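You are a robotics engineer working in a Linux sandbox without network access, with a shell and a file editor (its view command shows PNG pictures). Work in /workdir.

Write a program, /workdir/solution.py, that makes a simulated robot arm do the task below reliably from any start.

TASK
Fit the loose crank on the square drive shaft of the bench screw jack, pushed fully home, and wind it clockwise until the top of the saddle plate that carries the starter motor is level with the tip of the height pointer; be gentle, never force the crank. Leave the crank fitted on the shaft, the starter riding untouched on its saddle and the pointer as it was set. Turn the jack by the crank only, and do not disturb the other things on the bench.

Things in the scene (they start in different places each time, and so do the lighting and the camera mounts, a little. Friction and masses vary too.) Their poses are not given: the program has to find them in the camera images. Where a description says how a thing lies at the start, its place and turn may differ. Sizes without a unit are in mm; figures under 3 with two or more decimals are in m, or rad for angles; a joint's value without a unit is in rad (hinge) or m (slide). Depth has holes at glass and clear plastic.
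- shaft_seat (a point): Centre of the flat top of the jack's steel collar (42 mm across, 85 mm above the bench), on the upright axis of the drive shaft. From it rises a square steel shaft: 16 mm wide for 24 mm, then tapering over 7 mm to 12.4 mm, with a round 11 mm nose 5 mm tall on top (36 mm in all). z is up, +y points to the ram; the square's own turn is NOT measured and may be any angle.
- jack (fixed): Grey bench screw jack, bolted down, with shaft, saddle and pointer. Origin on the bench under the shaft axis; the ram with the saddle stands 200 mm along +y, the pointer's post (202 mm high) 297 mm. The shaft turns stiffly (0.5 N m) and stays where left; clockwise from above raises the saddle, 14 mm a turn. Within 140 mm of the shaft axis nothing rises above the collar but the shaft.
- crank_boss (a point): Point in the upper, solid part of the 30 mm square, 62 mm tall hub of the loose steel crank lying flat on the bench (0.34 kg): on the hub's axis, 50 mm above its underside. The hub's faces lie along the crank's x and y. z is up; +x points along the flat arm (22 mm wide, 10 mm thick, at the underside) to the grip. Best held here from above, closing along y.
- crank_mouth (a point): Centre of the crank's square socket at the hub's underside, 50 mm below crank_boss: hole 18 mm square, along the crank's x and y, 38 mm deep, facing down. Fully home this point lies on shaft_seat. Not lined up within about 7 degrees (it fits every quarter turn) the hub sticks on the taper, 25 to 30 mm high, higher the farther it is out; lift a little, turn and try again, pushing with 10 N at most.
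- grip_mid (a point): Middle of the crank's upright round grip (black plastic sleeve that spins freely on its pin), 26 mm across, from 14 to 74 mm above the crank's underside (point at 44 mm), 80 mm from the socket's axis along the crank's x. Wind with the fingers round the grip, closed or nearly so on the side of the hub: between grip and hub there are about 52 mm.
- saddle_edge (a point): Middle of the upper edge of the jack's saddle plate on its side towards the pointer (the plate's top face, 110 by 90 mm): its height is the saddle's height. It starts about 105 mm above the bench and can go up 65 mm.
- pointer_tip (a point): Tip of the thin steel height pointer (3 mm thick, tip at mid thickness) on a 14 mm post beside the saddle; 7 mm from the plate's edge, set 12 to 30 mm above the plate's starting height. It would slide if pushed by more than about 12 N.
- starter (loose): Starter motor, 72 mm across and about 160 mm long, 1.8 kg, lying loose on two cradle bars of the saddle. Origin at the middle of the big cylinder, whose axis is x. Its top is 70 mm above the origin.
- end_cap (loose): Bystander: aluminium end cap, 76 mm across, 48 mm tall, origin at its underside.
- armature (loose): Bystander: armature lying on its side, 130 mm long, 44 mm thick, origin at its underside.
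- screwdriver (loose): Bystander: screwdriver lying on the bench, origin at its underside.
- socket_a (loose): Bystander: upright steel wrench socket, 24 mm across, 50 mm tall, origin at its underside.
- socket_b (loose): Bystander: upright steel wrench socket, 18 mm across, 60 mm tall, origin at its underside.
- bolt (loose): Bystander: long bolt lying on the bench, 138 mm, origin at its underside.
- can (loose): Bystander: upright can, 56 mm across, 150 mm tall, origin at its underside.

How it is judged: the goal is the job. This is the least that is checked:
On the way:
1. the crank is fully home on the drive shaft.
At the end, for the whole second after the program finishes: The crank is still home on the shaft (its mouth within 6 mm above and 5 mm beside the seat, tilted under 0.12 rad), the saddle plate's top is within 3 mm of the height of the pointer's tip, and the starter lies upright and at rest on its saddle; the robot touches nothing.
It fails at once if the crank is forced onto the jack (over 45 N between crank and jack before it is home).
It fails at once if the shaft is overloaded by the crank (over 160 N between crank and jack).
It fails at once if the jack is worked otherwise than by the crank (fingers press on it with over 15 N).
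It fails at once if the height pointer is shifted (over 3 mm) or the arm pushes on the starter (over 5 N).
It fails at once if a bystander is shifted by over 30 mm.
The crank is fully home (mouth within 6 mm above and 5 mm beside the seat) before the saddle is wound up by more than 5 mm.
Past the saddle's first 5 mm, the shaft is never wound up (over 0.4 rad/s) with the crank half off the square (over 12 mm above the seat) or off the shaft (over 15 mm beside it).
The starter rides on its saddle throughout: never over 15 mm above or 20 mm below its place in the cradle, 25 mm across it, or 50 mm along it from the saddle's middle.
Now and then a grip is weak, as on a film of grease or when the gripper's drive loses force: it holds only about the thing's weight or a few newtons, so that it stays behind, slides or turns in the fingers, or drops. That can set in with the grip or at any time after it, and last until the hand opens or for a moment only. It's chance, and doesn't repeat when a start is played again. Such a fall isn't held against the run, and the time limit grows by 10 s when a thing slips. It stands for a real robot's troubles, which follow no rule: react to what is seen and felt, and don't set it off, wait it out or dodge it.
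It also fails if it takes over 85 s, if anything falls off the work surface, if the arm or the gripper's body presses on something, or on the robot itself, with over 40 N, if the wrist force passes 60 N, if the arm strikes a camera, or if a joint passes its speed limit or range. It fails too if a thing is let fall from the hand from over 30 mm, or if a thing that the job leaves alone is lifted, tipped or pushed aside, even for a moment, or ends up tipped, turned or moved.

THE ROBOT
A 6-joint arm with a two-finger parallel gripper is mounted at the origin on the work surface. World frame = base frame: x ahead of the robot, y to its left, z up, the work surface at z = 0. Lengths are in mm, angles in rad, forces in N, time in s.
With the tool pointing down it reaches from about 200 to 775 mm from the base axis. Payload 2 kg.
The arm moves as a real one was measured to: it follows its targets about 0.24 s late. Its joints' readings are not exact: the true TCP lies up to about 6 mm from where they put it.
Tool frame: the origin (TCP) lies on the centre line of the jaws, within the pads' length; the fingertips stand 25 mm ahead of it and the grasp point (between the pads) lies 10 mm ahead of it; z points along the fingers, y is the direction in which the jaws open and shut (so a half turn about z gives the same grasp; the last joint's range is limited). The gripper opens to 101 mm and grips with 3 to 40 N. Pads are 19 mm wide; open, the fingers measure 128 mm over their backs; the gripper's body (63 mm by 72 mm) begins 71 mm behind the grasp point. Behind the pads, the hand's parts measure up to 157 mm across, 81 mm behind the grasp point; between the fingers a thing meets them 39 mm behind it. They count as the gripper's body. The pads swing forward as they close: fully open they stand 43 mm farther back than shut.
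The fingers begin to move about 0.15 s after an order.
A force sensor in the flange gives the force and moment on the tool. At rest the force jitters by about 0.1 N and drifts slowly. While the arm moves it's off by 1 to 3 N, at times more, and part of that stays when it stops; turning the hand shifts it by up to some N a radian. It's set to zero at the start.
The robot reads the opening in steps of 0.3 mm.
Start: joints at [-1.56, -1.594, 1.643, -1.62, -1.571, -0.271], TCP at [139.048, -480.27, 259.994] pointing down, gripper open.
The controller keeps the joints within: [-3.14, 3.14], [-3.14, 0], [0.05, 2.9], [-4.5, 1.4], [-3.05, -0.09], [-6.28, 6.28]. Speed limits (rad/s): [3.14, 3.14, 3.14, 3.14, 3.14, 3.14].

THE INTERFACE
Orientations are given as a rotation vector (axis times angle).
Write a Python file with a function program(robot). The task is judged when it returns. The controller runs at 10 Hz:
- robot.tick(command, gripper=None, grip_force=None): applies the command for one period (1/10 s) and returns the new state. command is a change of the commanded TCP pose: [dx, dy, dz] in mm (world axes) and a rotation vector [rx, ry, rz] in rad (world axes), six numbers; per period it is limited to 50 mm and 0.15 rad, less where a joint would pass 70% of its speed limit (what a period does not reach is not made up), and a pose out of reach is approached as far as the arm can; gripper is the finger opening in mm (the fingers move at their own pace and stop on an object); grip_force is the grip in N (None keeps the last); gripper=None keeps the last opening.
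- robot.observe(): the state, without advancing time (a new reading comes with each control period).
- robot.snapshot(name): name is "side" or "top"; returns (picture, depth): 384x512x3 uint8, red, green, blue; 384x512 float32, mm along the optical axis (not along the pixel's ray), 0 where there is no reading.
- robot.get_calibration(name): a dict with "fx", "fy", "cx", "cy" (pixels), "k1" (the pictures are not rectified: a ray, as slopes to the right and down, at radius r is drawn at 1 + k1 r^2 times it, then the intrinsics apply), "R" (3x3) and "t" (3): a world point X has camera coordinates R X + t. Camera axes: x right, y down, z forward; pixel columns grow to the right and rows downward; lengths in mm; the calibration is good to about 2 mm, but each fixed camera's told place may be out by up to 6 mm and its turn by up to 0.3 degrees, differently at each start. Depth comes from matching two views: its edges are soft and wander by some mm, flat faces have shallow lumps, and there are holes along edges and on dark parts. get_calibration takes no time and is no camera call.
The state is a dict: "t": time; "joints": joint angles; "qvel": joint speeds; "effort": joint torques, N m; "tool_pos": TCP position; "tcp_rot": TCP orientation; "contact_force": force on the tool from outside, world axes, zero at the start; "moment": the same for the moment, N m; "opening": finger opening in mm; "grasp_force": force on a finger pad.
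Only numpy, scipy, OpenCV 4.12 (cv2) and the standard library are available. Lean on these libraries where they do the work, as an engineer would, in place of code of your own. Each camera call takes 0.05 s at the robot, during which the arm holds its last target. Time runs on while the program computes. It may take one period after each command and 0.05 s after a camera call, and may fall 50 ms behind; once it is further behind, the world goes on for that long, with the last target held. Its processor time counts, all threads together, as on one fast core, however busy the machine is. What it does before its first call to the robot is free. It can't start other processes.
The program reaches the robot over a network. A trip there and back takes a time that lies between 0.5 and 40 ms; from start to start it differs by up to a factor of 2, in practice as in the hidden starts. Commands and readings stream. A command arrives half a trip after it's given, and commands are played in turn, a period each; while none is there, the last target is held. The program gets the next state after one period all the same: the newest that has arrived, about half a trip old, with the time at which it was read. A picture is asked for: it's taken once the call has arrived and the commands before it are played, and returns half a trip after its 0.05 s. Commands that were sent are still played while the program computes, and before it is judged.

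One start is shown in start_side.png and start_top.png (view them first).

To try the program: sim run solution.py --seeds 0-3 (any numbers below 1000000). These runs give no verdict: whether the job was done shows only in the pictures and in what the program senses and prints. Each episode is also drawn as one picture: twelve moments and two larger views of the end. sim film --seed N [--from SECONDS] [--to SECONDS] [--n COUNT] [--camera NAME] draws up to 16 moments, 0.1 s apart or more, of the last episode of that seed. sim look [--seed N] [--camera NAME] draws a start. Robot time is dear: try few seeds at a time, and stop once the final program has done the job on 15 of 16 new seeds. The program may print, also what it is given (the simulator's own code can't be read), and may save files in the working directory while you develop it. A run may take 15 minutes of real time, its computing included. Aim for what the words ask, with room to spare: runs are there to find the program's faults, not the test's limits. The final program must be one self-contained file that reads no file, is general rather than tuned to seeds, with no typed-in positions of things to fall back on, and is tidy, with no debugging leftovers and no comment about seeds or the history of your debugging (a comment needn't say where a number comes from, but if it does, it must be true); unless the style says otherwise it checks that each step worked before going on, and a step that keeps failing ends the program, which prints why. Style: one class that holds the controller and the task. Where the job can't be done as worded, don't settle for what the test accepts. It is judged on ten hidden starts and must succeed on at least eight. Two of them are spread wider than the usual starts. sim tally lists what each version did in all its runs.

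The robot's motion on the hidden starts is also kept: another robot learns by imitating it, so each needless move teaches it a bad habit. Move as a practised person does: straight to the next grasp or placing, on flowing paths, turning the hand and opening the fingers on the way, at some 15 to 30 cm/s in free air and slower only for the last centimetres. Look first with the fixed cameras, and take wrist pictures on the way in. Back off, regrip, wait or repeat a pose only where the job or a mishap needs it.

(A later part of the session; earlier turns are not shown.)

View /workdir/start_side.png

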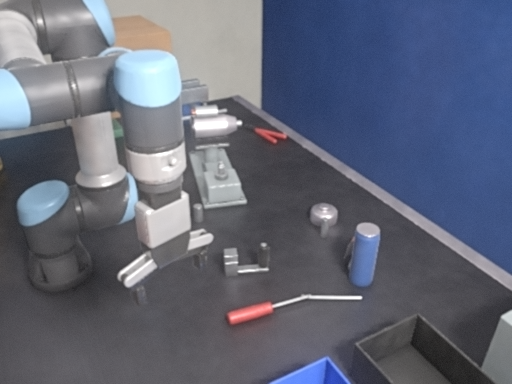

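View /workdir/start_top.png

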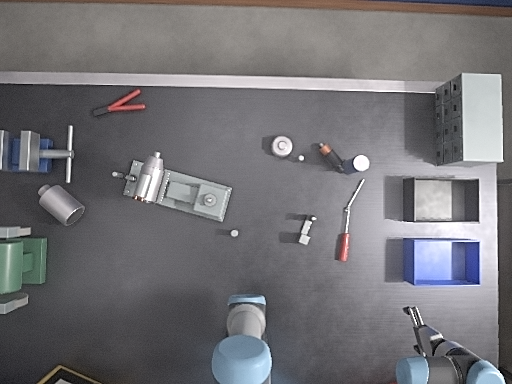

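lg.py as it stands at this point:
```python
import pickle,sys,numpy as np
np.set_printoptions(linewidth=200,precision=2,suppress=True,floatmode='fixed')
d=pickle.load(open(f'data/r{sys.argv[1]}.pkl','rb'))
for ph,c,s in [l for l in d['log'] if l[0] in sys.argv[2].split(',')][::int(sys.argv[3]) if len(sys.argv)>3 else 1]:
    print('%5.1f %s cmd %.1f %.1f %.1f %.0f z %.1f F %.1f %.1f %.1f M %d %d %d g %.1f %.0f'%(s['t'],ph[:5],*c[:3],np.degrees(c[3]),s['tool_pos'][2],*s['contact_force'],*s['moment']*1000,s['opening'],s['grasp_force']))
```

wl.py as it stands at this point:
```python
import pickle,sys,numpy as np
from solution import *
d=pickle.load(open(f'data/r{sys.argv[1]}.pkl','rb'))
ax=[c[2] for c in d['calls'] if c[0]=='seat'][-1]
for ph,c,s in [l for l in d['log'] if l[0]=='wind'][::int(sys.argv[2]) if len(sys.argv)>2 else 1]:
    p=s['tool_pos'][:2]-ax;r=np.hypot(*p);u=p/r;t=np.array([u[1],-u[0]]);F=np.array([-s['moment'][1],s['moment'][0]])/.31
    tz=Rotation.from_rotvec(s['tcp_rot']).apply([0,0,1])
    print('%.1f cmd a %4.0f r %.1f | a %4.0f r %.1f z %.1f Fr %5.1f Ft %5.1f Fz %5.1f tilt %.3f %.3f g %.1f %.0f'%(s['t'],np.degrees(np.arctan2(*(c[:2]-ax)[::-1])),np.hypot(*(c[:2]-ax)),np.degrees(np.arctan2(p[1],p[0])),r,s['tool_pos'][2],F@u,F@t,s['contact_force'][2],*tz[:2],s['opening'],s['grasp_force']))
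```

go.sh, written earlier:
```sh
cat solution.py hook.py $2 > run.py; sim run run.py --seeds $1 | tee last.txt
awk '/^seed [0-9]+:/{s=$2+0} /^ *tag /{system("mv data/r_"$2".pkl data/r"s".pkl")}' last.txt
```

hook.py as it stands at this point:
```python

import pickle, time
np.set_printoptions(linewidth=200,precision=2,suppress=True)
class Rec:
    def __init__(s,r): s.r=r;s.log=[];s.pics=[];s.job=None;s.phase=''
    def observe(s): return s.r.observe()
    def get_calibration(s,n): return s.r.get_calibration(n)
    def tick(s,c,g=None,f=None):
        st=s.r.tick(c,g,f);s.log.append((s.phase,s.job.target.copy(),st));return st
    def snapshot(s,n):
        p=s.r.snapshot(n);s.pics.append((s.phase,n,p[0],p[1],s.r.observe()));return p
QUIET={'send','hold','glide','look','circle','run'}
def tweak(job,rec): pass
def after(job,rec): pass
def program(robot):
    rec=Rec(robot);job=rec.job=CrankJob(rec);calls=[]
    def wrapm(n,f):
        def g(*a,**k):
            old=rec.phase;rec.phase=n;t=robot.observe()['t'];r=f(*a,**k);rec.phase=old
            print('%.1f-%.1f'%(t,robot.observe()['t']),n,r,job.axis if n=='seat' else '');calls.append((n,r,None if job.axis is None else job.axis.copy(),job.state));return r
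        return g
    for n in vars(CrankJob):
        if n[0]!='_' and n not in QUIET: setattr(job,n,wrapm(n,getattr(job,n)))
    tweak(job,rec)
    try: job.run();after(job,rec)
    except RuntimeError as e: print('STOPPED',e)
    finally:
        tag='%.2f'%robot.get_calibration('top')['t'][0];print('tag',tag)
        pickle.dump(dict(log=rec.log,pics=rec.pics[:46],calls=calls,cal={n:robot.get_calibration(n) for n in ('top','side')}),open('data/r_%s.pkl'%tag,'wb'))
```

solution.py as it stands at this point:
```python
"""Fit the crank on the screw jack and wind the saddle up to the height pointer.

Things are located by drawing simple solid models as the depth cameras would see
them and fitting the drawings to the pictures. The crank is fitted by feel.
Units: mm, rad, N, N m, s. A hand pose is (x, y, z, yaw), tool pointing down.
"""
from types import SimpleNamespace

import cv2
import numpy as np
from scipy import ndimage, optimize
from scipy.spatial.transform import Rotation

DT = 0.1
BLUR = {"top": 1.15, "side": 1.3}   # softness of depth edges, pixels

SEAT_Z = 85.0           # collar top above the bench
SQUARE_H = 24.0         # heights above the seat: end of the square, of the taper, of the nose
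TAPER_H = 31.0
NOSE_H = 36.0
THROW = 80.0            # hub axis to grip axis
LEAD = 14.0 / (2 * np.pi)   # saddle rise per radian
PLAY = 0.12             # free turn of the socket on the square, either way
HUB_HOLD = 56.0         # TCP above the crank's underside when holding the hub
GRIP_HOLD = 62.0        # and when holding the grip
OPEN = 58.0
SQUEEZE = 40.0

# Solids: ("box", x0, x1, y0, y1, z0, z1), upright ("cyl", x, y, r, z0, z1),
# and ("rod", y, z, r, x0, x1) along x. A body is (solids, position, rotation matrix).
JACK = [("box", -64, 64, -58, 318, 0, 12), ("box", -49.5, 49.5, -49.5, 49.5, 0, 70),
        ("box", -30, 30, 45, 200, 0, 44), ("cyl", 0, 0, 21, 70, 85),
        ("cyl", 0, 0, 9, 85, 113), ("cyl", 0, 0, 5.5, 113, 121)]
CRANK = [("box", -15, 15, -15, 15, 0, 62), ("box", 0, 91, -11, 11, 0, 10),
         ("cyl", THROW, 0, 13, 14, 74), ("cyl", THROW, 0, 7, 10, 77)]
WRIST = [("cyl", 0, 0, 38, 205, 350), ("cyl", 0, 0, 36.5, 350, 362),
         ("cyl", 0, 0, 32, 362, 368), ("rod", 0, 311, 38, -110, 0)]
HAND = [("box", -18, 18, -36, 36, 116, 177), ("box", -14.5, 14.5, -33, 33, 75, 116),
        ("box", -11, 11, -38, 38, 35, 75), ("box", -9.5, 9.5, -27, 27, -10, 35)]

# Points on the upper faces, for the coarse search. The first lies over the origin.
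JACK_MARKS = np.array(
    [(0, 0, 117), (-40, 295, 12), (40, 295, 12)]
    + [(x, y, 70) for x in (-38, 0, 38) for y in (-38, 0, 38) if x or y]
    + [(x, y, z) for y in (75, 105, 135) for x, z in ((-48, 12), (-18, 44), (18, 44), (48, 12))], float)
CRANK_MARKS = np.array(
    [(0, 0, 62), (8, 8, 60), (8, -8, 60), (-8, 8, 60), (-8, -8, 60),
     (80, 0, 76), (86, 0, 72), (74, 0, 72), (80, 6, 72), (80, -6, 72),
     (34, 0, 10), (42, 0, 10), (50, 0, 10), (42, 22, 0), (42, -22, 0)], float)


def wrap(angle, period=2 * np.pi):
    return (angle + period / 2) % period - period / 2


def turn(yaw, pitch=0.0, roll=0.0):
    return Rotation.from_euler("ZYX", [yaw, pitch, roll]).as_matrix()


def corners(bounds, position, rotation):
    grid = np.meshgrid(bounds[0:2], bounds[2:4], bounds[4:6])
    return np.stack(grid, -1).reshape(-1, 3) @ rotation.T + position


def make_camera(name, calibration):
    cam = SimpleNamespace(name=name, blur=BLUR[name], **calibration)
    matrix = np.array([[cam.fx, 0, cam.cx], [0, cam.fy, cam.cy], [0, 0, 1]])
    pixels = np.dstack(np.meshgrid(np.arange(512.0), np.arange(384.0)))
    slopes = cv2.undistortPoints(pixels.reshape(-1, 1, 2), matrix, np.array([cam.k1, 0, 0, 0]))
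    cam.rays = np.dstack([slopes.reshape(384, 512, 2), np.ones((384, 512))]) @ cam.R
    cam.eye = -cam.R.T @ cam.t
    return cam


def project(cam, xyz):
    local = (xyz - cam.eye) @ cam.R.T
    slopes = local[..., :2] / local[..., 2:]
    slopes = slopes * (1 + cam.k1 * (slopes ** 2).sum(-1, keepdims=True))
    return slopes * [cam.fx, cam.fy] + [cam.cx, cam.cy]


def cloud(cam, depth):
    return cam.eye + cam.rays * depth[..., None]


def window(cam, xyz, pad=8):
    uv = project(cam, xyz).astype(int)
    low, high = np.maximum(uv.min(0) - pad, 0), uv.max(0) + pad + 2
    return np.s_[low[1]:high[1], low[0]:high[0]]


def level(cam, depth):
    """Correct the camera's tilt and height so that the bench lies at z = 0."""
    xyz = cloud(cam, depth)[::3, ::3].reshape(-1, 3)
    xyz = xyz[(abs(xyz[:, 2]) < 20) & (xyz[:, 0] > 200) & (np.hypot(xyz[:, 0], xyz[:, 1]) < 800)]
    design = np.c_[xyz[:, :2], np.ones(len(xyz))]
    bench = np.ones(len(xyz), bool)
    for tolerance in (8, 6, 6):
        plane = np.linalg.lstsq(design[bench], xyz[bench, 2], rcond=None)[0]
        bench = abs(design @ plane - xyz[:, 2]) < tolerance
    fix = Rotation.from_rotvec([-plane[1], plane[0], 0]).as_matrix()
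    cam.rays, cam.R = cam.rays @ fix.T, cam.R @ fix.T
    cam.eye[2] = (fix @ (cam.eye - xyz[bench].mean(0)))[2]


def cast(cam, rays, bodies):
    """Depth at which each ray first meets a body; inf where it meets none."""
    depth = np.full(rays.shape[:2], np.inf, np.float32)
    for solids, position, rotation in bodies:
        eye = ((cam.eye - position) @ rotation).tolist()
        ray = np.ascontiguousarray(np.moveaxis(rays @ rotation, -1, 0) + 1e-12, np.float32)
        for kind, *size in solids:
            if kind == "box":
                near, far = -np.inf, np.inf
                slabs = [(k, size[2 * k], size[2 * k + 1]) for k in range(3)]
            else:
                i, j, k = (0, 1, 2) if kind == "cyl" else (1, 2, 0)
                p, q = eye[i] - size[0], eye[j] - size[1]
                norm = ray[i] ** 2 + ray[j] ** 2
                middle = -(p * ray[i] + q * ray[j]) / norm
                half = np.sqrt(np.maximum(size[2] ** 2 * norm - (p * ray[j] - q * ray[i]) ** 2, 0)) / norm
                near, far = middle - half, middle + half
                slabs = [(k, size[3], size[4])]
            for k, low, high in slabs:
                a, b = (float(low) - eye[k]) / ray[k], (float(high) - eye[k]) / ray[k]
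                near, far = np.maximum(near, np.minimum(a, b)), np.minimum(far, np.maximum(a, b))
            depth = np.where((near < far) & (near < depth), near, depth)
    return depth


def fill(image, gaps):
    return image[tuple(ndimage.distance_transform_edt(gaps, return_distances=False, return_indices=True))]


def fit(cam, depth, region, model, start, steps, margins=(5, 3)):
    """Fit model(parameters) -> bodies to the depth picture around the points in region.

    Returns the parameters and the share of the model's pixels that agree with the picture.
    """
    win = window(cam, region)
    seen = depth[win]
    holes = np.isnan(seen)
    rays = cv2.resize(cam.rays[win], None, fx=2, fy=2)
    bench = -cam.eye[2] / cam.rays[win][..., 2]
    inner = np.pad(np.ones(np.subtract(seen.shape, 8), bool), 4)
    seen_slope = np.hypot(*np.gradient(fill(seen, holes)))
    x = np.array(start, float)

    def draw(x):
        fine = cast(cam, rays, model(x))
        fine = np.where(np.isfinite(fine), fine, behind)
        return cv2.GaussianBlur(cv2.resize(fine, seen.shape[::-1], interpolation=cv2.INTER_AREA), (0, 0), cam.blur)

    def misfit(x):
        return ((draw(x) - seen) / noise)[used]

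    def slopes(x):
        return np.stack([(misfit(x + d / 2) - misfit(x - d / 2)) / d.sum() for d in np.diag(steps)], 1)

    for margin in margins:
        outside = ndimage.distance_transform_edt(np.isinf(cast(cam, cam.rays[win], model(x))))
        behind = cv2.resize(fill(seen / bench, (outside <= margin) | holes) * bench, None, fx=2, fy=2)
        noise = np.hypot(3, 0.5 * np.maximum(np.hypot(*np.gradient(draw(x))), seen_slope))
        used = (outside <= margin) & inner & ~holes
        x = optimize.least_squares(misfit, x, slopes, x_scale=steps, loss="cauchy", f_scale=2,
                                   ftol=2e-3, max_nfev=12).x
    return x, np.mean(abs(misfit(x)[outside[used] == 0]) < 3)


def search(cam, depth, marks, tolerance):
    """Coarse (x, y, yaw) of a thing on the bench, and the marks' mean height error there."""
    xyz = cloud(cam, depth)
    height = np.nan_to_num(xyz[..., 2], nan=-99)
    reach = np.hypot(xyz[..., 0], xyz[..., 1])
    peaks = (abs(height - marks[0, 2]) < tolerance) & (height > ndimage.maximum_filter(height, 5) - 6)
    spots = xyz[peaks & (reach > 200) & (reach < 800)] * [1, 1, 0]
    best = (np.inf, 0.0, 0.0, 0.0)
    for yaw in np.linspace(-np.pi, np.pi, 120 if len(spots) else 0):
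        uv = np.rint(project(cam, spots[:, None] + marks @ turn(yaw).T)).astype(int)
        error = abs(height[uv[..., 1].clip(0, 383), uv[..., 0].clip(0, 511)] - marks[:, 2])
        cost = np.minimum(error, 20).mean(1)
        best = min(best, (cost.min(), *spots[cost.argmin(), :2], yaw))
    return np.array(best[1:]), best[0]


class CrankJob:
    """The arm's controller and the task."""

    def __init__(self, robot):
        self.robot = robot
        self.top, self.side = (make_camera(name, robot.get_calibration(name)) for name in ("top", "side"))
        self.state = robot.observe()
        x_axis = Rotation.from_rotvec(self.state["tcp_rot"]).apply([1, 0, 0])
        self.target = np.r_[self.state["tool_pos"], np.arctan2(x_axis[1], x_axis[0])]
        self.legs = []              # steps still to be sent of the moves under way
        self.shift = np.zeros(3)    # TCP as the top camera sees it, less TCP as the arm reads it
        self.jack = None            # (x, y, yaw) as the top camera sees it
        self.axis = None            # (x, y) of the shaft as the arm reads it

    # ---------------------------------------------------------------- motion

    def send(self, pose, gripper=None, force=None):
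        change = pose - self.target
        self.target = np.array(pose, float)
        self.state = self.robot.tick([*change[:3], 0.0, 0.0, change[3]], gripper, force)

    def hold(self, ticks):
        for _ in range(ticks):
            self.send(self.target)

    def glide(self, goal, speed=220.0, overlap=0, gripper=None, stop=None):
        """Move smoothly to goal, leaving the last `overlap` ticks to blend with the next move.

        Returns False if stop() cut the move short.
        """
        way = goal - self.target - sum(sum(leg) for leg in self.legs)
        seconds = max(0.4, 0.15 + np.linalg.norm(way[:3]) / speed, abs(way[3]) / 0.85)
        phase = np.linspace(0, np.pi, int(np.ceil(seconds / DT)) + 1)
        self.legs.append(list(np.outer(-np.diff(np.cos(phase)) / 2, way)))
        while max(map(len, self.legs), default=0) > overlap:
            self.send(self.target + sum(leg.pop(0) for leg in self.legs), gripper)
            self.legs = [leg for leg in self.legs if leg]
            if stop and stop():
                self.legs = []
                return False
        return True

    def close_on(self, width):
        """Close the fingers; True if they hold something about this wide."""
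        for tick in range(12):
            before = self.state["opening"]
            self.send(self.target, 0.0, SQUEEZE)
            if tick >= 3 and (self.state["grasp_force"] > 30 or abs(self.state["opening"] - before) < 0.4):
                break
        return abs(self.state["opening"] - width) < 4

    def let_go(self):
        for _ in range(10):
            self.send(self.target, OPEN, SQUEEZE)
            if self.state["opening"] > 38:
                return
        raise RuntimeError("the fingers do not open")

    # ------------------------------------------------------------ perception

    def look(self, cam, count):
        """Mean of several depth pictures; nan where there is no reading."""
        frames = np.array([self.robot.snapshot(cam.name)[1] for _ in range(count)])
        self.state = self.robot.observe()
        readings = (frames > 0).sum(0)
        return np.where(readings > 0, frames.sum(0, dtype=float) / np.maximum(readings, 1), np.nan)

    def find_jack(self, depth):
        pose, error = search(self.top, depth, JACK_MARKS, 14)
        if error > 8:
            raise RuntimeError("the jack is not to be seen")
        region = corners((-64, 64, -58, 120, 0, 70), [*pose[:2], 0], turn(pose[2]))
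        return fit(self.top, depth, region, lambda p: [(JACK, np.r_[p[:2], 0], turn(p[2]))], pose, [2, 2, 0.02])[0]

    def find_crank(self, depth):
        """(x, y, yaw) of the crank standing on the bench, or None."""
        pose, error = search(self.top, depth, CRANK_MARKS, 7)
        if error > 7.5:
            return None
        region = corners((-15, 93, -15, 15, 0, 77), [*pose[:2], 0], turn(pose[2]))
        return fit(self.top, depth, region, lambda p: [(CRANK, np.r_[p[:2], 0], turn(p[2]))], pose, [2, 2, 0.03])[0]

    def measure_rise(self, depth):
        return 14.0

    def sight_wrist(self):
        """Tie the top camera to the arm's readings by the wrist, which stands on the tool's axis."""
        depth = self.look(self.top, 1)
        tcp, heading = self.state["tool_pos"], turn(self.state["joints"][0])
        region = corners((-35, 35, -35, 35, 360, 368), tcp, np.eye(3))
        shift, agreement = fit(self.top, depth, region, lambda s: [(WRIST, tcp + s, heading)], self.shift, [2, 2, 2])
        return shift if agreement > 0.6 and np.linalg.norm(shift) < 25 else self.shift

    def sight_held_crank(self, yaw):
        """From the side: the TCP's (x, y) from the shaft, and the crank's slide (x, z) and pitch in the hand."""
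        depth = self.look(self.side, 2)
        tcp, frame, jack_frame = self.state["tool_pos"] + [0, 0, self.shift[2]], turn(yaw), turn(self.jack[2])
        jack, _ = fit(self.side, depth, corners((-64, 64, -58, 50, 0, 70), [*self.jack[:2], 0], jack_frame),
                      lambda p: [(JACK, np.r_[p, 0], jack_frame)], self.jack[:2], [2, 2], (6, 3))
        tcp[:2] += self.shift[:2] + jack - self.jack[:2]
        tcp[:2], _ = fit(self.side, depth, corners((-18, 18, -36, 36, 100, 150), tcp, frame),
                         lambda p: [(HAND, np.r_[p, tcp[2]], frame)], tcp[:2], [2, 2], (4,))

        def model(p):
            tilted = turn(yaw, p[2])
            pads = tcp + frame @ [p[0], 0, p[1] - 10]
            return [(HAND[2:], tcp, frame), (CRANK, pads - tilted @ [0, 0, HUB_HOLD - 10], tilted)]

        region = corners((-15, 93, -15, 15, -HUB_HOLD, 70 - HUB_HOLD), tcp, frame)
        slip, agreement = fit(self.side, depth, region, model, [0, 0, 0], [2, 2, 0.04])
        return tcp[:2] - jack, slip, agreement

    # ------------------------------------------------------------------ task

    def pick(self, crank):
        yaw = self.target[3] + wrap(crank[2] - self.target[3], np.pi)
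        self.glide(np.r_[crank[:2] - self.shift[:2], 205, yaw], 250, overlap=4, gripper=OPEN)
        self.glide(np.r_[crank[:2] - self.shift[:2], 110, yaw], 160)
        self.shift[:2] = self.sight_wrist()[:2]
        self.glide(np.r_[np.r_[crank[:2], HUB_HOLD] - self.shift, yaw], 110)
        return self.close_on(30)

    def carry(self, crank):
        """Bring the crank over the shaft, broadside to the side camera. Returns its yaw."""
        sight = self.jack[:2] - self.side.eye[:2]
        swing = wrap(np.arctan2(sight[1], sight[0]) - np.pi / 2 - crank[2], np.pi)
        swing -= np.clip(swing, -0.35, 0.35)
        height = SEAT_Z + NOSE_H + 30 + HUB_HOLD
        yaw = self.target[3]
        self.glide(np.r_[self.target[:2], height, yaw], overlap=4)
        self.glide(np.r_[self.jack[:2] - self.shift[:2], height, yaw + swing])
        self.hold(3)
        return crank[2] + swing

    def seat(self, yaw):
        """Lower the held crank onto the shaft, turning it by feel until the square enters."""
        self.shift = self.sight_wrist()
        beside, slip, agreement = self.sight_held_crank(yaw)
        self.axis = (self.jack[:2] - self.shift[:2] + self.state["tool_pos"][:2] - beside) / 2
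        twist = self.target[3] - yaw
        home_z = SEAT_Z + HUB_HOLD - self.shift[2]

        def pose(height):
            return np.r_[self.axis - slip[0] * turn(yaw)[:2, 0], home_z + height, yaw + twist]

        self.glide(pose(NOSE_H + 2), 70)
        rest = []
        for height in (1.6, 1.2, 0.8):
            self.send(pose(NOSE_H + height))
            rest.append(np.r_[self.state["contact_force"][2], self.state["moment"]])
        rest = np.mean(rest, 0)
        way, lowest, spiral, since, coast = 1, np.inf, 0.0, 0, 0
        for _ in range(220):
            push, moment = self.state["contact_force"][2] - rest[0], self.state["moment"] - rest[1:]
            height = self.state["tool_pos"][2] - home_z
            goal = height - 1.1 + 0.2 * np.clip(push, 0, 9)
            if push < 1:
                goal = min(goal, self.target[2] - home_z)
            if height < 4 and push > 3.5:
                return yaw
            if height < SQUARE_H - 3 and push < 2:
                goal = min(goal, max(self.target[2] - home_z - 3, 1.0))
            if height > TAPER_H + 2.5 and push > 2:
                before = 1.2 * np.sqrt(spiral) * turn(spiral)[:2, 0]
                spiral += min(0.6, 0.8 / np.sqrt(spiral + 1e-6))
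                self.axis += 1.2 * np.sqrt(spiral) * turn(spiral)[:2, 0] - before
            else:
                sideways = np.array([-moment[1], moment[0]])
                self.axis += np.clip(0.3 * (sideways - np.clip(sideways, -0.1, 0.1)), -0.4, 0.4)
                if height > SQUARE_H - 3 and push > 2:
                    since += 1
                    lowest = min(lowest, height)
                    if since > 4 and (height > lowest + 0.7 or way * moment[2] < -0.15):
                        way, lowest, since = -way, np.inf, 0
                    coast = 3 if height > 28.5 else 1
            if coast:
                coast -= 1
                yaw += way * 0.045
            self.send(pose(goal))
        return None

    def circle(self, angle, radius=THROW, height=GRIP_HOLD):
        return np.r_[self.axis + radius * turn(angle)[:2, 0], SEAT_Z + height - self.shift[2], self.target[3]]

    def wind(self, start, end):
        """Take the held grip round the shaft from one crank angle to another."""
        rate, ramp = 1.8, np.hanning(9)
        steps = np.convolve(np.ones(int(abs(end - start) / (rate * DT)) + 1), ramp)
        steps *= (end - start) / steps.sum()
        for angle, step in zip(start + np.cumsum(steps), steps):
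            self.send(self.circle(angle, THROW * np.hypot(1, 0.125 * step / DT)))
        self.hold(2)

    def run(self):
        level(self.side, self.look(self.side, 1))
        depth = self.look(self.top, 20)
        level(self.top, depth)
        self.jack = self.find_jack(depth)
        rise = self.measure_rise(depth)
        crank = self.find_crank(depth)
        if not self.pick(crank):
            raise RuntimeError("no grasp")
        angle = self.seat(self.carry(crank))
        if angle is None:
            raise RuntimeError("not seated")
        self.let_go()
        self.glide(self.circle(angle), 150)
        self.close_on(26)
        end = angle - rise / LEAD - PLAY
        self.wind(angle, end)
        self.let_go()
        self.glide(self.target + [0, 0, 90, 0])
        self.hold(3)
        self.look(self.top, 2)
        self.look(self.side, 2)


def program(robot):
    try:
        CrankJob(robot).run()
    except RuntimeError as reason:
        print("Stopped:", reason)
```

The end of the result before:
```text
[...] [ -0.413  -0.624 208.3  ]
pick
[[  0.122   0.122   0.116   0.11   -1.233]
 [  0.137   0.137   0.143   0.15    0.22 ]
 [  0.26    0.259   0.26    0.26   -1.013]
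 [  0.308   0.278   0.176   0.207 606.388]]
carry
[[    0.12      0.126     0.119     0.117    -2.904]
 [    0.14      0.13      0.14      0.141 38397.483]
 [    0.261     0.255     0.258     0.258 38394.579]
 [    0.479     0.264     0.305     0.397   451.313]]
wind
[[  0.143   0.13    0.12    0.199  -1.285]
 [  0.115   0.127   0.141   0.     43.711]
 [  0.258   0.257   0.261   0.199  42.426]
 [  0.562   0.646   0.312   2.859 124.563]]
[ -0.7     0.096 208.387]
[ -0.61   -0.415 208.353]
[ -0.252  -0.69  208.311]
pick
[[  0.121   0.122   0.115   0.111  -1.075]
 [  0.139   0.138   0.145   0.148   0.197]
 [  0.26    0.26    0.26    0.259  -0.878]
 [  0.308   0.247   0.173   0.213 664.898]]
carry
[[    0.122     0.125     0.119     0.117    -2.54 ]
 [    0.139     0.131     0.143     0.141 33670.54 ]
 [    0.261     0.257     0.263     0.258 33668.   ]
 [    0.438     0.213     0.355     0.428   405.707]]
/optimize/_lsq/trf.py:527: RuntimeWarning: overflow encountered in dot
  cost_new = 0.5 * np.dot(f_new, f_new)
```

```bash
cd /workdir; cat > edit1.py <<'E'
s=open('solution.py').read()
head=s[:s.index('class CrankJob:')]
head=head.replace('A hand pose is (x, y, z, yaw), tool pointing down.','A hand pose is (x, y, z, yaw, pitch, roll); with no\npitch or roll the tool points down, and the jaws close across the yaw direction.')
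head=head.replace('OPEN = 58.0\n','LEVER = 0.32            # moment read per newton of side force at the pads, m\nOPEN = 56.0\n')
body='''class CrankJob:
    """The arm's controller and the task."""

    def __init__(self, robot):
        self.robot = robot
        self.top, self.side = (make_camera(name, robot.get_calibration(name)) for name in ("top", "side"))
        self.state = robot.observe()
        x_axis = Rotation.from_rotvec(self.state["tcp_rot"]).apply([1, 0, 0])
        self.target = np.r_[self.state["tool_pos"], np.arctan2(x_axis[1], x_axis[0]), 0, 0]
        self.legs = []              # steps still to be sent of the moves under way
        self.shift = np.zeros(3)    # TCP as the top camera sees it, less TCP as the arm reads it
        self.jack = None            # (x, y, yaw) as the top camera sees it
        self.axis = None            # (x, y) of the shaft as the arm reads it

    # ---------------------------------------------------------------- motion

    def send(self, pose, gripper=None, force=None):
        rotation = Rotation.from_matrix(turn(*pose[3:]) @ turn(*self.target[3:]).T).as_rotvec()
        command = [*(pose[:3] - self.target[:3]), *rotation]
        self.target = np.array(pose, float)
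        self.state = self.robot.tick(command, gripper, force)

    def hold(self, ticks, gripper=None):
        for _ in range(ticks):
            self.send(self.target, gripper)

    def glide(self, goal, speed=220.0, overlap=0, gripper=None, stop=None):
        """Move smoothly to goal, leaving the last `overlap` ticks to blend with the next move.

        Returns False if stop() cut the move short.
        """
        way = goal - self.target - sum(sum(leg) for leg in self.legs)
        seconds = 0.15 + max(np.linalg.norm(way[:3]) / speed, np.linalg.norm(way[3:]) / 0.9)
        phase = np.linspace(0, np.pi, int(np.ceil(seconds / DT)) + 1)
        self.legs.append(list(np.outer(-np.diff(np.cos(phase)) / 2, way)))
        while max(map(len, self.legs), default=0) > overlap:
            self.send(self.target + sum(leg.pop(0) for leg in self.legs), gripper)
            self.legs = [leg for leg in self.legs if leg]
            if stop and stop():
                self.legs = []
                return False
        return True

    def feel(self):
        """Force on the fingers. Its level part is taken from the moments, which drift far less."""
        moment = self.state["moment"]
        return np.array([-moment[1] / LEVER, moment[0] / LEVER, self.state["contact_force"][2]])

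    def close_on(self, width):
        """Close gently, giving way to the finger that touches first; True if a thing this wide is held."""
        rest, across = self.feel(), turn(*self.target[3:])[:, 1]
        for gap in (16, 12, 9, 7, 5, 3.5, 2, 0.5, -1, -3):
            force = (self.feel() - rest) @ across
            step = np.clip(0.5 * deadband(force, 0.3), -0.5, 0.5)
            self.send(self.target + np.r_[step * across, 0, 0, 0], width + gap, 5.0)
        for _ in range(8):
            self.send(self.target, 0.0, SQUEEZE)
            if self.state["grasp_force"] > 0.75 * SQUEEZE:
                break
        return abs(self.state["opening"] - width) < 4

    def let_go(self):
        for _ in range(10):
            self.send(self.target, OPEN, SQUEEZE)
            if self.state["opening"] > 38:
                return
        raise RuntimeError("the fingers do not open")

    # ------------------------------------------------------------ perception

    def look(self, cam, count):
        """Mean of several depth pictures; nan where there is no reading."""
        frames = np.array([self.robot.snapshot(cam.name)[1] for _ in range(count)])
        self.state = self.robot.observe()
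        readings = (frames > 0).sum(0)
        return np.where(readings > 0, frames.sum(0, dtype=float) / np.maximum(readings, 1), np.nan)

    def find_jack(self, depth):
        pose, error = search(self.top, depth, JACK_MARKS, 14)
        if error > 8:
            raise RuntimeError("the jack is not to be seen")
        region = corners((-64, 64, -58, 120, 0, 70), [*pose[:2], 0], turn(pose[2]))
        return fit(self.top, depth, region, lambda p: [(JACK, np.r_[p[:2], 0], turn(p[2]))], pose, [2, 2, 0.02])[0]

    def find_crank(self, depth):
        """(x, y, yaw) of the crank standing on the bench, or None."""
        pose, error = search(self.top, depth, CRANK_MARKS, 7)
        if error > 7.5:
            return None
        region = corners((-15, 93, -15, 15, 0, 77), [*pose[:2], 0], turn(pose[2]))
        return fit(self.top, depth, region, lambda p: [(CRANK, np.r_[p[:2], 0], turn(p[2]))], pose, [2, 2, 0.03])[0]

    def measure_rise(self, depth):
        return 14.0

    def sight_wrist(self):
        """Tie the top camera to the arm's readings by the wrist, which stands on the tool's axis."""
        depth = self.look(self.top, 1)
        heading = turn(self.state["joints"][0])
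        base = self.state["tool_pos"] - heading @ [4, 0, 0]
        region = corners((-35, 35, -35, 35, 360, 368), base, np.eye(3))
        shift, agreement = fit(self.top, depth, region, lambda s: [(WRIST, base + s, heading)], self.shift, [2, 2, 2])
        return shift if agreement > 0.6 and np.linalg.norm(shift) < 25 else self.shift

    def sight_held_crank(self):
        """From the side: the TCP's (x, y) from the shaft, and the crank's mouth (x, z) and pitch in the hand."""
        depth = self.look(self.side, 2)
        tcp = self.state["tool_pos"] + [0, 0, self.shift[2]]
        frame, jack_frame = turn(*self.target[3:]), turn(self.jack[2])
        jack, _ = fit(self.side, depth, corners((-64, 64, -58, 50, 0, 70), [*self.jack[:2], 0], jack_frame),
                      lambda p: [(JACK, np.r_[p, 0], jack_frame)], self.jack[:2], [2, 2], (6, 3))
        tcp[:2] += self.shift[:2] + jack - self.jack[:2]
        tcp[:2], _ = fit(self.side, depth, corners((-18, 18, -36, 36, 100, 150), tcp, frame),
                         lambda p: [(HAND, np.r_[p, tcp[2]], frame)], tcp[:2], [2, 2], (4,))

        def model(p):
            return [(HAND[2:], tcp, frame), (CRANK, tcp + frame @ [p[0], 0, p[1]], frame @ turn(0, p[2]))]

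        region = corners((-15, 93, -15, 15, -HUB_HOLD, 70 - HUB_HOLD), tcp, frame)
        held, agreement = fit(self.side, depth, region, model, [0, -HUB_HOLD, 0], [2, 2, 0.04])
        return tcp[:2] - jack, held, agreement

    # ------------------------------------------------------------------ task

    def pick(self, crank):
        self.target[3] = crank[2] - wrap(crank[2] - self.target[3], np.pi)

        def over(height):
            return np.r_[np.r_[crank[:2], height] - self.shift, crank[2], 0, 0]

        self.glide(over(205), 250, overlap=4, gripper=OPEN)
        self.glide(over(110), 160)
        self.shift[:2] = self.sight_wrist()[:2]
        self.glide(over(HUB_HOLD), 110)
        return self.close_on(30)

    def carry(self):
        """Bring the crank over the shaft, broadside to the side camera."""
        sight = self.jack[:2] - self.side.eye[:2]
        yaw = self.target[3]
        swing = wrap(np.arctan2(sight[1], sight[0]) - np.pi / 2 - yaw, np.pi)
        height = SEAT_Z + NOSE_H + 30 + HUB_HOLD
        self.glide(np.r_[self.target[:2], height, yaw, 0, 0], overlap=4)
        self.glide(np.r_[self.jack[:2] - self.shift[:2], height, yaw + deadband(swing, 0.2), 0, 0])
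        self.hold(3)

    def held_pose(self, held, yaw, height):
        """Hand pose that puts the held crank upright on the shaft's axis, its mouth this high over the seat."""
        mouth = np.r_[self.axis, SEAT_Z + height - self.shift[2]]
        return np.r_[mouth - turn(yaw, -held[2]) @ [held[0], 0, held[1]], yaw, -held[2], 0]

    def press(self, held, yaw):
        """Lower the crank with a light push, giving way sideways, until it stops. Returns the mouth's height."""
        home_z = self.held_pose(held, yaw, 0)[2]
        rest = self.feel()
        rest[2] = self.weight
        heights, spiral = [], 0.0
        for _ in range(150):
            force = self.feel() - rest
            push, side = force[2], np.linalg.norm(force[:2])
            height, aim = self.state["tool_pos"][2] - home_z, self.target[2] - home_z
            heights = heights + [height] if push > 2.5 else []
            goal = height - 1.2 + 0.2 * np.clip(push, 0, 8)
            if push < 1.5:
                goal = min(goal, aim)
                if height < SQUARE_H - 2 and side < 2:
                    goal = min(goal, max(aim - 1.6, 2.0))
            if height > TAPER_H + 2.5 and push > 1.5:
                before = 1.3 * np.sqrt(spiral) * turn(spiral)[:2, 0]
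                spiral += 0.7 / np.sqrt(spiral + 1.5)
                self.axis += 1.3 * np.sqrt(spiral) * turn(spiral)[:2, 0] - before
                goal += 0.4
            else:
                self.axis += force[:2] * min(0.1 * deadband(side, 0.4), 0.4) / max(side, 0.4)
                wait = 1 if height < 3 else 3 if side < 1.5 else 7
                if len(heights) >= wait and heights[-wait] - height < 0.07 * wait:
                    break
            self.send(self.held_pose(held, yaw, goal))
        return height

    def approach(self):
        self.shift = self.sight_wrist()
        beside, held, agreement = self.sight_held_crank()
        if abs(held[2]) < 0.05:
            held[1:] = -HUB_HOLD, 0
        self.axis = (self.jack[:2] - self.shift[:2] + self.state["tool_pos"][:2] - beside) / 2
        self.weight = self.feel()[2]
        self.glide(self.held_pose(held, self.target[3], NOSE_H + 2), 70)
        return held

    def seat(self):
        """Lower the held crank onto the shaft, turning it by feel until the square enters."""
        held = self.approach()
        yaw = self.target[3]
        tries = []
        for _ in range(8):
            height = self.press(held, yaw)
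            if height < 4:
                return yaw
            if height < SQUARE_H - 3:
                return None
            tries.append((yaw, height))
            self.glide(self.held_pose(held, yaw, TAPER_H + 1), 40, overlap=1)
            yaw = next_try(tries)
            self.glide(self.held_pose(held, yaw, TAPER_H + 1))
            self.hold(1)
        return None

    def circle(self, angle, radius=THROW, height=GRIP_HOLD):
        place = self.axis + radius * turn(angle)[:2, 0]
        return np.r_[place, SEAT_Z + height - self.shift[2], self.target[3], 0, 0]

    def wind(self, start, end, rest):
        """Take the held grip round the shaft from one crank angle to another."""
        steps = np.convolve(np.ones(int(abs(end - start) / (1.7 * DT)) + 1), np.hanning(10)[1:-1])
        steps *= (end - start) / steps.sum()
        lift = 0.0
        for angle, step in zip(start + np.cumsum(steps), steps):
            force = self.feel() - rest
            outward = (self.state["tool_pos"][:2] - self.axis) / THROW
            self.axis += np.clip(0.05 * force[:2] @ outward, -0.8, 0.8) * turn(angle)[:2, 0]
            lift = np.clip(lift + 0.02 * deadband(force[2] - 2, 1.5), -2.5, 2.5)
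            self.send(self.circle(angle, THROW * np.hypot(1, 0.145 * step / DT), GRIP_HOLD + lift))
        self.hold(2)

    def run(self):
        level(self.side, self.look(self.side, 1))
        depth = self.look(self.top, 20)
        level(self.top, depth)
        self.jack = self.find_jack(depth)
        rise = self.measure_rise(depth)
        crank = self.find_crank(depth)
        if not self.pick(crank):
            raise RuntimeError("no grasp")
        self.carry()
        angle = self.seat()
        if angle is None:
            raise RuntimeError("not seated")
        self.let_go()
        self.glide(self.circle(angle), 150)
        rest = self.feel()
        self.close_on(26)
        end = angle - rise / LEAD - PLAY
        self.wind(angle, end, rest)
        self.let_go()
        self.glide(self.target + [0, 0, 90, 0, 0, 0])
        self.hold(3)
        self.look(self.top, 2)
        self.look(self.side, 2)


def program(robot):
    try:
        CrankJob(robot).run()
    except RuntimeError as reason:
        print("Stopped:", reason)
'''
head=head.replace('def turn(','''def deadband(value, width):
    return value - np.clip(value, -width, width)


def turn(''')
head+='''def next_try(tries):
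    """The likeliest yaw of the square, from the (yaw, height) at which the hub stuck on the taper so far."""
    last = tries[-1][0]
    squares = last + np.radians(np.arange(-45.0, 45.0))
    offsets = np.linspace(-4, 4, 41)[:, None]      # error common to all the heights
    belief = np.exp(-0.5 * (offsets / 1.2) ** 2)
    for yaw, height in tries:
        out = abs(wrap(yaw - squares, np.pi / 2))
        stuck = SQUARE_H + (16 - 18 / (np.cos(out) + np.sin(out))) * 7 / 3.6
        belief = belief * (out > 0.1) * (np.exp(-0.5 * ((stuck + offsets - height) / 0.4) ** 2) + 0.02)
    chance = ndimage.gaussian_filter1d(belief.sum(0), 4, mode="wrap")
    return squares[np.argmax(chance * (1 - 0.1 * abs(squares - tries[0][0])))]


'''
open('solution.py','w').write(head+body)
E
python3 edit1.py
sed -i "s/QUIET={/QUIET={'feel','held_pose',/; s/job.axis if n=='seat' else ''/(job.axis,round(np.degrees(job.target[3]))) if n in ('press','wind','approach') else job.target[:2] if n=='close_on' else ''/" hook.py
bash go.sh 1,3; python3 lg.py 1 close_on,press; python3 wl.py 1 2
```

```text
seed 1: ran (23.12 s, 0.32 s of it while the program computed)
  peaks (forces smoothed over 0.04 s; joint_speed as a share of its limit): {'wrist_N': 22.47, 'joint_speed': 0.5}
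  printed:
    1.6-1.7 find_jack [475.07 190.3    0.27] 
    1.7-1.7 measure_rise 14.0 
    1.7-1.8 find_crank [ 583.06 -182.17    0.53] 
    4.6-4.6 sight_wrist [-1.35  6.39  5.69] 
    5.3-6.4 close_on True [ 584.15 -188.11]
    1.8-6.4 pick True 
    6.4-9.2 carry None 
    9.2-9.3 sight_wrist [-1.26  2.7   0.17] 
    9.3-9.6 sight_held_crank (array([ 1.92, -1.24]), array([  0.42, -50.54,   0.06]), np.float64(0.9300518134715026)) 
    9.2-10.3 approach [  0.42 -50.54   0.06] (array([475.36, 186.22]), -11)
    10.3-12.6 press 33.24626195034 (array([474.85, 185.43]), -11)
    13.9-14.2 press 31.943215796399187 (array([474.85, 185.43]), -56)
    15.3-15.5 press 32.197502112863276 (array([474.85, 185.41]), -21)
    16.4-21.8 press 6.378944279879505 (array([476.81, 185.59]), 7)
    9.2-21.8 seat None 
    STOPPED not seated
    tag 12.03
seed 3: ran (26.72 s, 0.28 s of it while the program computed)
  peaks (forces smoothed over 0.04 s; joint_speed as a share of its limit): {'wrist_N': 26.43, 'joint_speed': 0.23}
  printed:
    1.9-2.0 find_jack [558.15  -6.37   0.05] 
    2.0-2.0 measure_rise 14.0 
    2.0-2.1 find_crank [ 448.28 -209.57   -0.36] 
    4.4-4.5 sight_wrist [2.58 2.85 4.6 ] 
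    5.2-6.4 close_on True [ 445.7  -212.42]
    2.1-6.4 pick True 
    6.4-8.5 carry None 
    8.5-8.6 sight_wrist [ 1.87 -0.1  -1.51] 
    8.6-8.8 sight_held_crank (array([-1.6 , -2.33]), array([  0., -56.,   0.]), np.float64(0.98046875)) 
    8.5-9.4 approach [  0. -56.   0.] (array([556.55,  -6.7 ]), -20)
    9.4-16.8 press -1.3558037088812114 (array([557.04,  -7.75]), -20)
    8.5-16.8 seat -0.3560152352096066 
    16.8-17.1 let_go None 
    17.8-19.0 close_on True [631.8  -36.24]
    19.0-23.7 wind None (array([555.35,  -7.64]), -20)
    23.7-24.1 let_go None 
    tag 2.19
seed 1 drawn, picture: /workdir/pics/film_14_1.png
seed 3 drawn, picture: /workdir/pics/film_14_3.png
2 run
  5.4 close cmd 584.4 -188.6 56.0 31 z 64.9 F -4.8 0.1 -0.2 M -13 44 -25 g 55.9 0
  5.5 close cmd 584.4 -188.6 56.0 31 z 60.3 F -3.9 0.4 0.1 M -15 6 -22 g 53.9 0
  5.6 close cmd 584.4 -188.6 56.0 31 z 57.9 F -5.0 0.4 -0.4 M -13 20 -20 g 43.9 0
  5.7 close cmd 584.4 -188.6 56.0 31 z 56.8 F -5.3 0.6 0.2 M -15 38 -24 g 40.1 0
  5.8 close cmd 584.4 -188.6 56.0 31 z 56.4 F -4.8 0.0 0.3 M -9 39 -20 g 37.5 0
  5.9 close cmd 584.4 -188.6 56.0 31 z 56.2 F -5.4 0.4 0.3 M -6 37 -23 g 35.5 0
  6.0 close cmd 584.4 -188.6 56.0 31 z 56.1 F -5.3 0.2 0.5 M 15 64 -24 g 33.9 0
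  6.1 close cmd 584.4 -188.6 56.0 31 z 56.0 F -5.6 1.4 0.9 M 255 149 -25 g 32.3 0
  6.2 close cmd 584.3 -188.3 56.0 31 z 56.0 F -5.5 1.5 0.9 M 233 99 -26 g 31.0 0
  6.3 close cmd 584.1 -188.1 56.0 31 z 56.0 F -7.7 3.0 2.4 M 784 675 8 g 30.4 5
  6.4 close cmd 584.1 -188.1 56.0 31 z 56.1 F -9.5 3.9 7.2 M 1156 1405 74 g 29.1 34
 10.4 press cmd 471.9 186.9 173.2 -11 z 178.5 F -5.9 2.7 -3.4 M 51 277 6 g 29.1 36
 10.5 press cmd 471.9 186.9 173.2 -11 z 175.6 F -6.1 3.2 -3.2 M 58 298 10 g 29.1 36
 10.6 press cmd 471.9 186.9 173.2 -11 z 174.1 F -6.6 2.9 -4.0 M 61 298 0 g 29.1 36
 10.7 press cmd 471.9 186.9 172.9 -11 z 173.5 F -6.5 3.0 -3.5 M 43 289 9 g 29.1 36
 10.8 press cmd 471.9 186.9 172.3 -11 z 173.1 F -6.6 2.8 -3.8 M 26 292 5 g 29.1 36
 10.9 press cmd 471.9 186.9 171.9 -11 z 172.7 F -6.0 3.3 -3.2 M 55 298 -3 g 29.1 36
 11.0 press cmd 471.9 186.9 171.5 -11 z 172.2 F -6.1 3.2 -3.2 M 27 298 0 g 29.1 36
 11.1 press cmd 471.9 186.9 171.1 -11 z 171.8 F -6.4 3.1 -3.4 M -9 299 4 g 29.1 36
 11.2 press cmd 471.9 186.9 170.6 -11 z 171.4 F -6.2 2.7 -3.7 M -52 314 -2 g 29.1 36
 11.3 press cmd 471.9 186.9 170.2 -11 z 171.0 F -6.4 2.3 -3.0 M -137 314 6 g 29.1 36
 11.4 press cmd 471.9 186.9 169.9 -11 z 170.6 F -6.3 2.2 -2.7 M -216 330 -11 g 29.1 36
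 11.5 press cmd 471.9 186.8 169.5 -11 z 170.2 F -6.5 1.8 -2.3 M -301 347 -11 g 29.1 36
 11.6 press cmd 471.9 186.8 169.2 -11 z 169.8 F -6.4 1.6 -2.0 M -387 354 -20 g 29.1 36
 11.7 press cmd 471.8 186.7 168.9 -11 z 169.5 F -6.5 1.1 -1.8 M -472 334 -23 g 29.1 36
 11.8 press cmd 472.7 187.2 169.0 -11 z 169.2 F -6.4 1.2 -1.8 M -537 322 -30 g 29.1 36
 11.9 press cmd 472.5 187.8 168.7 -11 z 169.0 F -7.5 0.4 -1.2 M -726 549 -37 g 29.1 36
 12.0 press cmd 472.0 188.3 168.6 -11 z 168.8 F -7.9 -0.7 -0.2 M -1126 802 -72 g 29.1 36
 12.1 press cmd 471.3 188.4 168.6 -11 z 168.7 F -8.2 -2.0 1.0 M -1656 881 -98 g 29.1 36
 12.2 press cmd 471.1 188.0 168.4 -11 z 168.7 F -7.2 -3.0 0.9 M -2029 581 -120 g 29.1 36
 12.3 press cmd 471.1 187.6 168.3 -11 z 168.6 F -6.6 -2.8 1.3 M -2071 216 -106 g 29.1 36
 12.4 press cmd 471.1 187.2 168.4 -11 z 168.6 F -5.8 -2.4 1.5 M -1891 -29 -101 g 29.1 36
 12.5 press cmd 471.1 186.8 168.4 -11 z 168.5 F -5.7 -1.7 1.5 M -1536 -186 -74 g 29.1 36
 12.6 press cmd 471.2 186.4 168.3 -11 z 168.5 F -5.2 -0.3 0.8 M -1096 -254 -28 g 29.1 36
 14.0 press cmd 472.9 188.4 166.7 -56 z 167.4 F -4.8 10.9 -0.1 M 1800 -421 180 g 29.1 37
 14.1 press cmd 472.9 188.4 166.8 -56 z 167.3 F -4.3 10.5 0.9 M 1781 -405 169 g 29.1 37
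 14.2 press cmd 472.9 188.4 166.9 -56 z 167.2 F -4.4 10.7 1.9 M 1760 -407 166 g 29.1 37
 15.4 press cmd 471.5 186.7 167.2 -21 z 167.5 F -5.3 3.1 1.8 M 8 -87 -26 g 29.1 37
 15.5 press cmd 471.5 186.7 167.3 -21 z 167.4 F -5.8 3.1 1.9 M -57 -69 -23 g 29.1 37
 16.5 press cmd 471.3 185.0 165.8 7 z 167.0 F -6.0 1.6 -3.5 M -245 207 -26 g 29.1 36
 16.6 press cmd 471.3 185.0 165.8 7 z 166.7 F -6.1 1.3 -3.5 M -257 208 -28 g 29.1 36
 16.7 press cmd 471.3 185.0 165.5 7 z 166.2 F -6.2 1.1 -2.2 M -357 156 -25 g 29.1 36
 16.8 press cmd 471.3 185.0 165.2 7 z 165.8 F -6.0 0.6 -1.9 M -443 124 -33 g 29.1 36
 16.9 press cmd 471.3 185.0 164.9 7 z 165.5 F -5.9 0.8 -1.9 M -458 104 -37 g 29.1 36
 17.0 press cmd 471.3 185.0 164.6 7 z 165.2 F -5.6 0.2 -2.0 M -566 -1 -48 g 29.1 36
 17.1 press cmd 471.4 184.9 164.3 7 z 164.9 F -5.7 -0.1 -1.7 M -601 -55 -31 g 29.1 36
 17.2 press cmd 471.4 184.9 164.1 7 z 164.6 F -5.5 0.4 -1.4 M -608 -53 -40 g 29.1 36
 17.3 press cmd 471.4 184.8 163.8 7 z 164.4 F -5.5 0.2 -2.1 M -575 -159 -47 g 29.1 36
 17.4 press cmd 471.5 184.8 163.4 7 z 164.1 F -4.8 0.3 -2.3 M -536 -183 -27 g 29.1 36
 17.5 press cmd 471.6 184.7 163.1 7 z 163.8 F -4.9 0.6 -1.9 M -489 -169 -33 g 29.1 36
 17.6 press cmd 471.6 184.7 162.9 7 z 163.5 F -5.2 0.8 -2.3 M -424 -159 -38 g 29.1 36
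 17.7 press cmd 471.7 184.7 162.5 7 z 163.2 F -5.4 0.9 -2.5 M -372 -141 -35 g 29.1 36
 17.8 press cmd 471.7 184.7 162.1 7 z 162.9 F -5.2 1.5 -2.5 M -335 -113 -28 g 29.1 36
 17.9 press cmd 471.7 184.7 161.8 7 z 162.5 F -4.8 1.7 -2.1 M -306 -83 -41 g 29.1 36
 18.0 press cmd 471.8 184.7 161.6 7 z 162.2 F -5.4 1.6 -2.8 M -294 -69 -26 g 29.1 36
 18.1 press cmd 471.8 184.7 161.1 7 z 161.9 F -5.2 1.5 -2.4 M -272 -51 -28 g 29.1 36
 18.2 press cmd 471.8 184.7 160.8 7 z 161.5 F -5.4 0.9 -2.3 M -287 -38 -17 g 29.1 36
 18.3 press cmd 471.8 184.7 160.5 7 z 161.2 F -5.0 0.7 -2.2 M -282 -41 -25 g 29.1 36
 18.4 press cmd 471.8 184.7 160.2 7 z 160.8 F -5.4 0.8 -2.2 M -283 -30 -16 g 29.1 36
 18.5 press cmd 471.8 184.7 159.9 7 z 160.5 F -5.8 0.5 -2.1 M -288 -22 -15 g 29.1 36
 18.6 press cmd 471.8 184.7 159.6 7 z 160.2 F -5.7 0.5 -2.5 M -279 -41 -16 g 29.1 36
 18.7 press cmd 471.9 184.7 159.2 7 z 159.9 F -5.2 0.7 -2.3 M -280 -44 -13 g 29.1 36
 18.8 press cmd 471.9 184.7 158.9 7 z 159.5 F -5.1 0.4 -2.4 M -285 -54 -4 g 29.1 36
 18.9 press cmd 471.9 184.7 158.5 7 z 159.2 F -5.1 0.5 -2.3 M -278 -53 -18 g 29.1 36
 19.0 press cmd 471.9 184.7 158.2 7 z 158.9 F -4.8 0.2 -2.5 M -285 -54 1 g 29.1 36
 19.1 press cmd 471.9 184.7 157.9 7 z 158.5 F -5.2 0.3 -2.7 M -280 -57 -15 g 29.1 36
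 19.2 press cmd 471.9 184.7 157.5 7 z 158.2 F -5.4 0.2 -2.5 M -285 -57 -10 g 29.1 36
 19.3 press cmd 472.0 184.7 157.2 7 z 157.9 F -5.0 0.1 -2.5 M -282 -55 -21 g 29.1 36
 19.4 press cmd 472.0 184.7 156.8 7 z 157.5 F -4.8 0.7 -2.7 M -276 -72 -13 g 29.1 36
 19.5 press cmd 472.0 184.7 156.5 7 z 157.2 F -4.6 0.4 -2.5 M -282 -46 -13 g 29.1 36
 19.6 press cmd 472.0 184.7 154.9 7 z 156.8 F -5.0 0.4 -2.6 M -285 -61 -7 g 29.1 36
 19.7 press cmd 472.0 184.7 153.3 7 z 156.2 F -5.8 0.7 -2.1 M -277 -42 -11 g 29.1 36
 19.8 press cmd 472.0 184.7 151.7 7 z 155.1 F -5.2 0.6 -2.6 M -266 -99 -16 g 29.1 36
 19.9 press cmd 472.1 184.7 150.1 7 z 153.8 F -5.0 0.4 -2.9 M -261 -164 -7 g 29.1 36
 20.0 press cmd 472.1 184.7 148.5 7 z 152.3 F -4.9 1.2 -2.0 M -245 -214 -17 g 29.1 36
 20.1 press cmd 472.2 184.7 146.9 7 z 150.8 F -5.8 1.2 -2.2 M -246 -273 -9 g 29.1 36
 20.2 press cmd 472.3 184.8 145.3 7 z 149.2 F -4.7 1.7 -1.9 M -221 -297 -16 g 29.1 36
 20.3 press cmd 472.4 184.8 143.7 7 z 147.6 F -4.5 1.2 -2.5 M -222 -329 -2 g 29.1 36
 20.4 press cmd 472.5 184.8 142.1 7 z 146.0 F -5.1 1.6 -2.5 M -235 -328 -12 g 29.1 36
 20.5 press cmd 472.6 184.8 140.5 7 z 144.4 F -3.9 0.9 -2.8 M -221 -322 -1 g 29.1 36
 20.6 press cmd 472.7 184.8 138.9 7 z 142.8 F -4.4 0.6 -2.0 M -224 -295 -6 g 29.1 36
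 20.7 press cmd 472.8 184.9 137.3 7 z 141.8 F -7.0 0.7 11.6 M 76 564 18 g 29.1 38
 20.8 press cmd 472.7 184.9 142.2 7 z 141.2 F -9.4 4.7 24.1 M 1140 756 88 g 29.1 40
 20.9 press cmd 472.5 185.3 141.6 7 z 141.3 F -6.9 4.2 14.5 M 1075 177 74 g 29.1 39
 21.0 press cmd 472.5 185.7 141.7 7 z 141.5 F -3.0 4.2 3.5 M 930 -1034 51 g 29.1 37
 21.1 press cmd 472.8 186.0 141.7 7 z 141.6 F -2.5 1.8 0.3 M 149 -1070 31 g 29.1 37
 21.2 press cmd 473.1 186.1 141.1 7 z 141.7 F -1.6 0.5 -2.1 M -302 -1234 8 g 29.1 37
 21.3 press cmd 473.5 186.1 140.7 7 z 141.6 F -2.8 -0.6 -0.3 M -760 -853 -44 g 29.1 37
 21.4 press cmd 473.7 186.0 141.0 7 z 141.5 F -5.5 -1.3 3.9 M -1109 -10 -32 g 29.1 38
 21.5 press cmd 473.8 185.8 141.8 7 z 141.4 F -7.8 -1.5 6.7 M -1237 710 -44 g 29.1 38
 21.6 press cmd 473.6 185.5 141.8 7 z 141.5 F -7.7 -1.4 4.5 M -1165 822 -55 g 29.1 38
 21.7 press cmd 473.4 185.3 141.9 7 z 141.6 F -7.0 -0.6 1.5 M -859 565 -31 g 29.1 37
 21.8 press cmd 473.3 185.2 141.3 7 z 141.6 F -6.1 0.6 -0.3 M -458 260 -24 g 29.1 37
```

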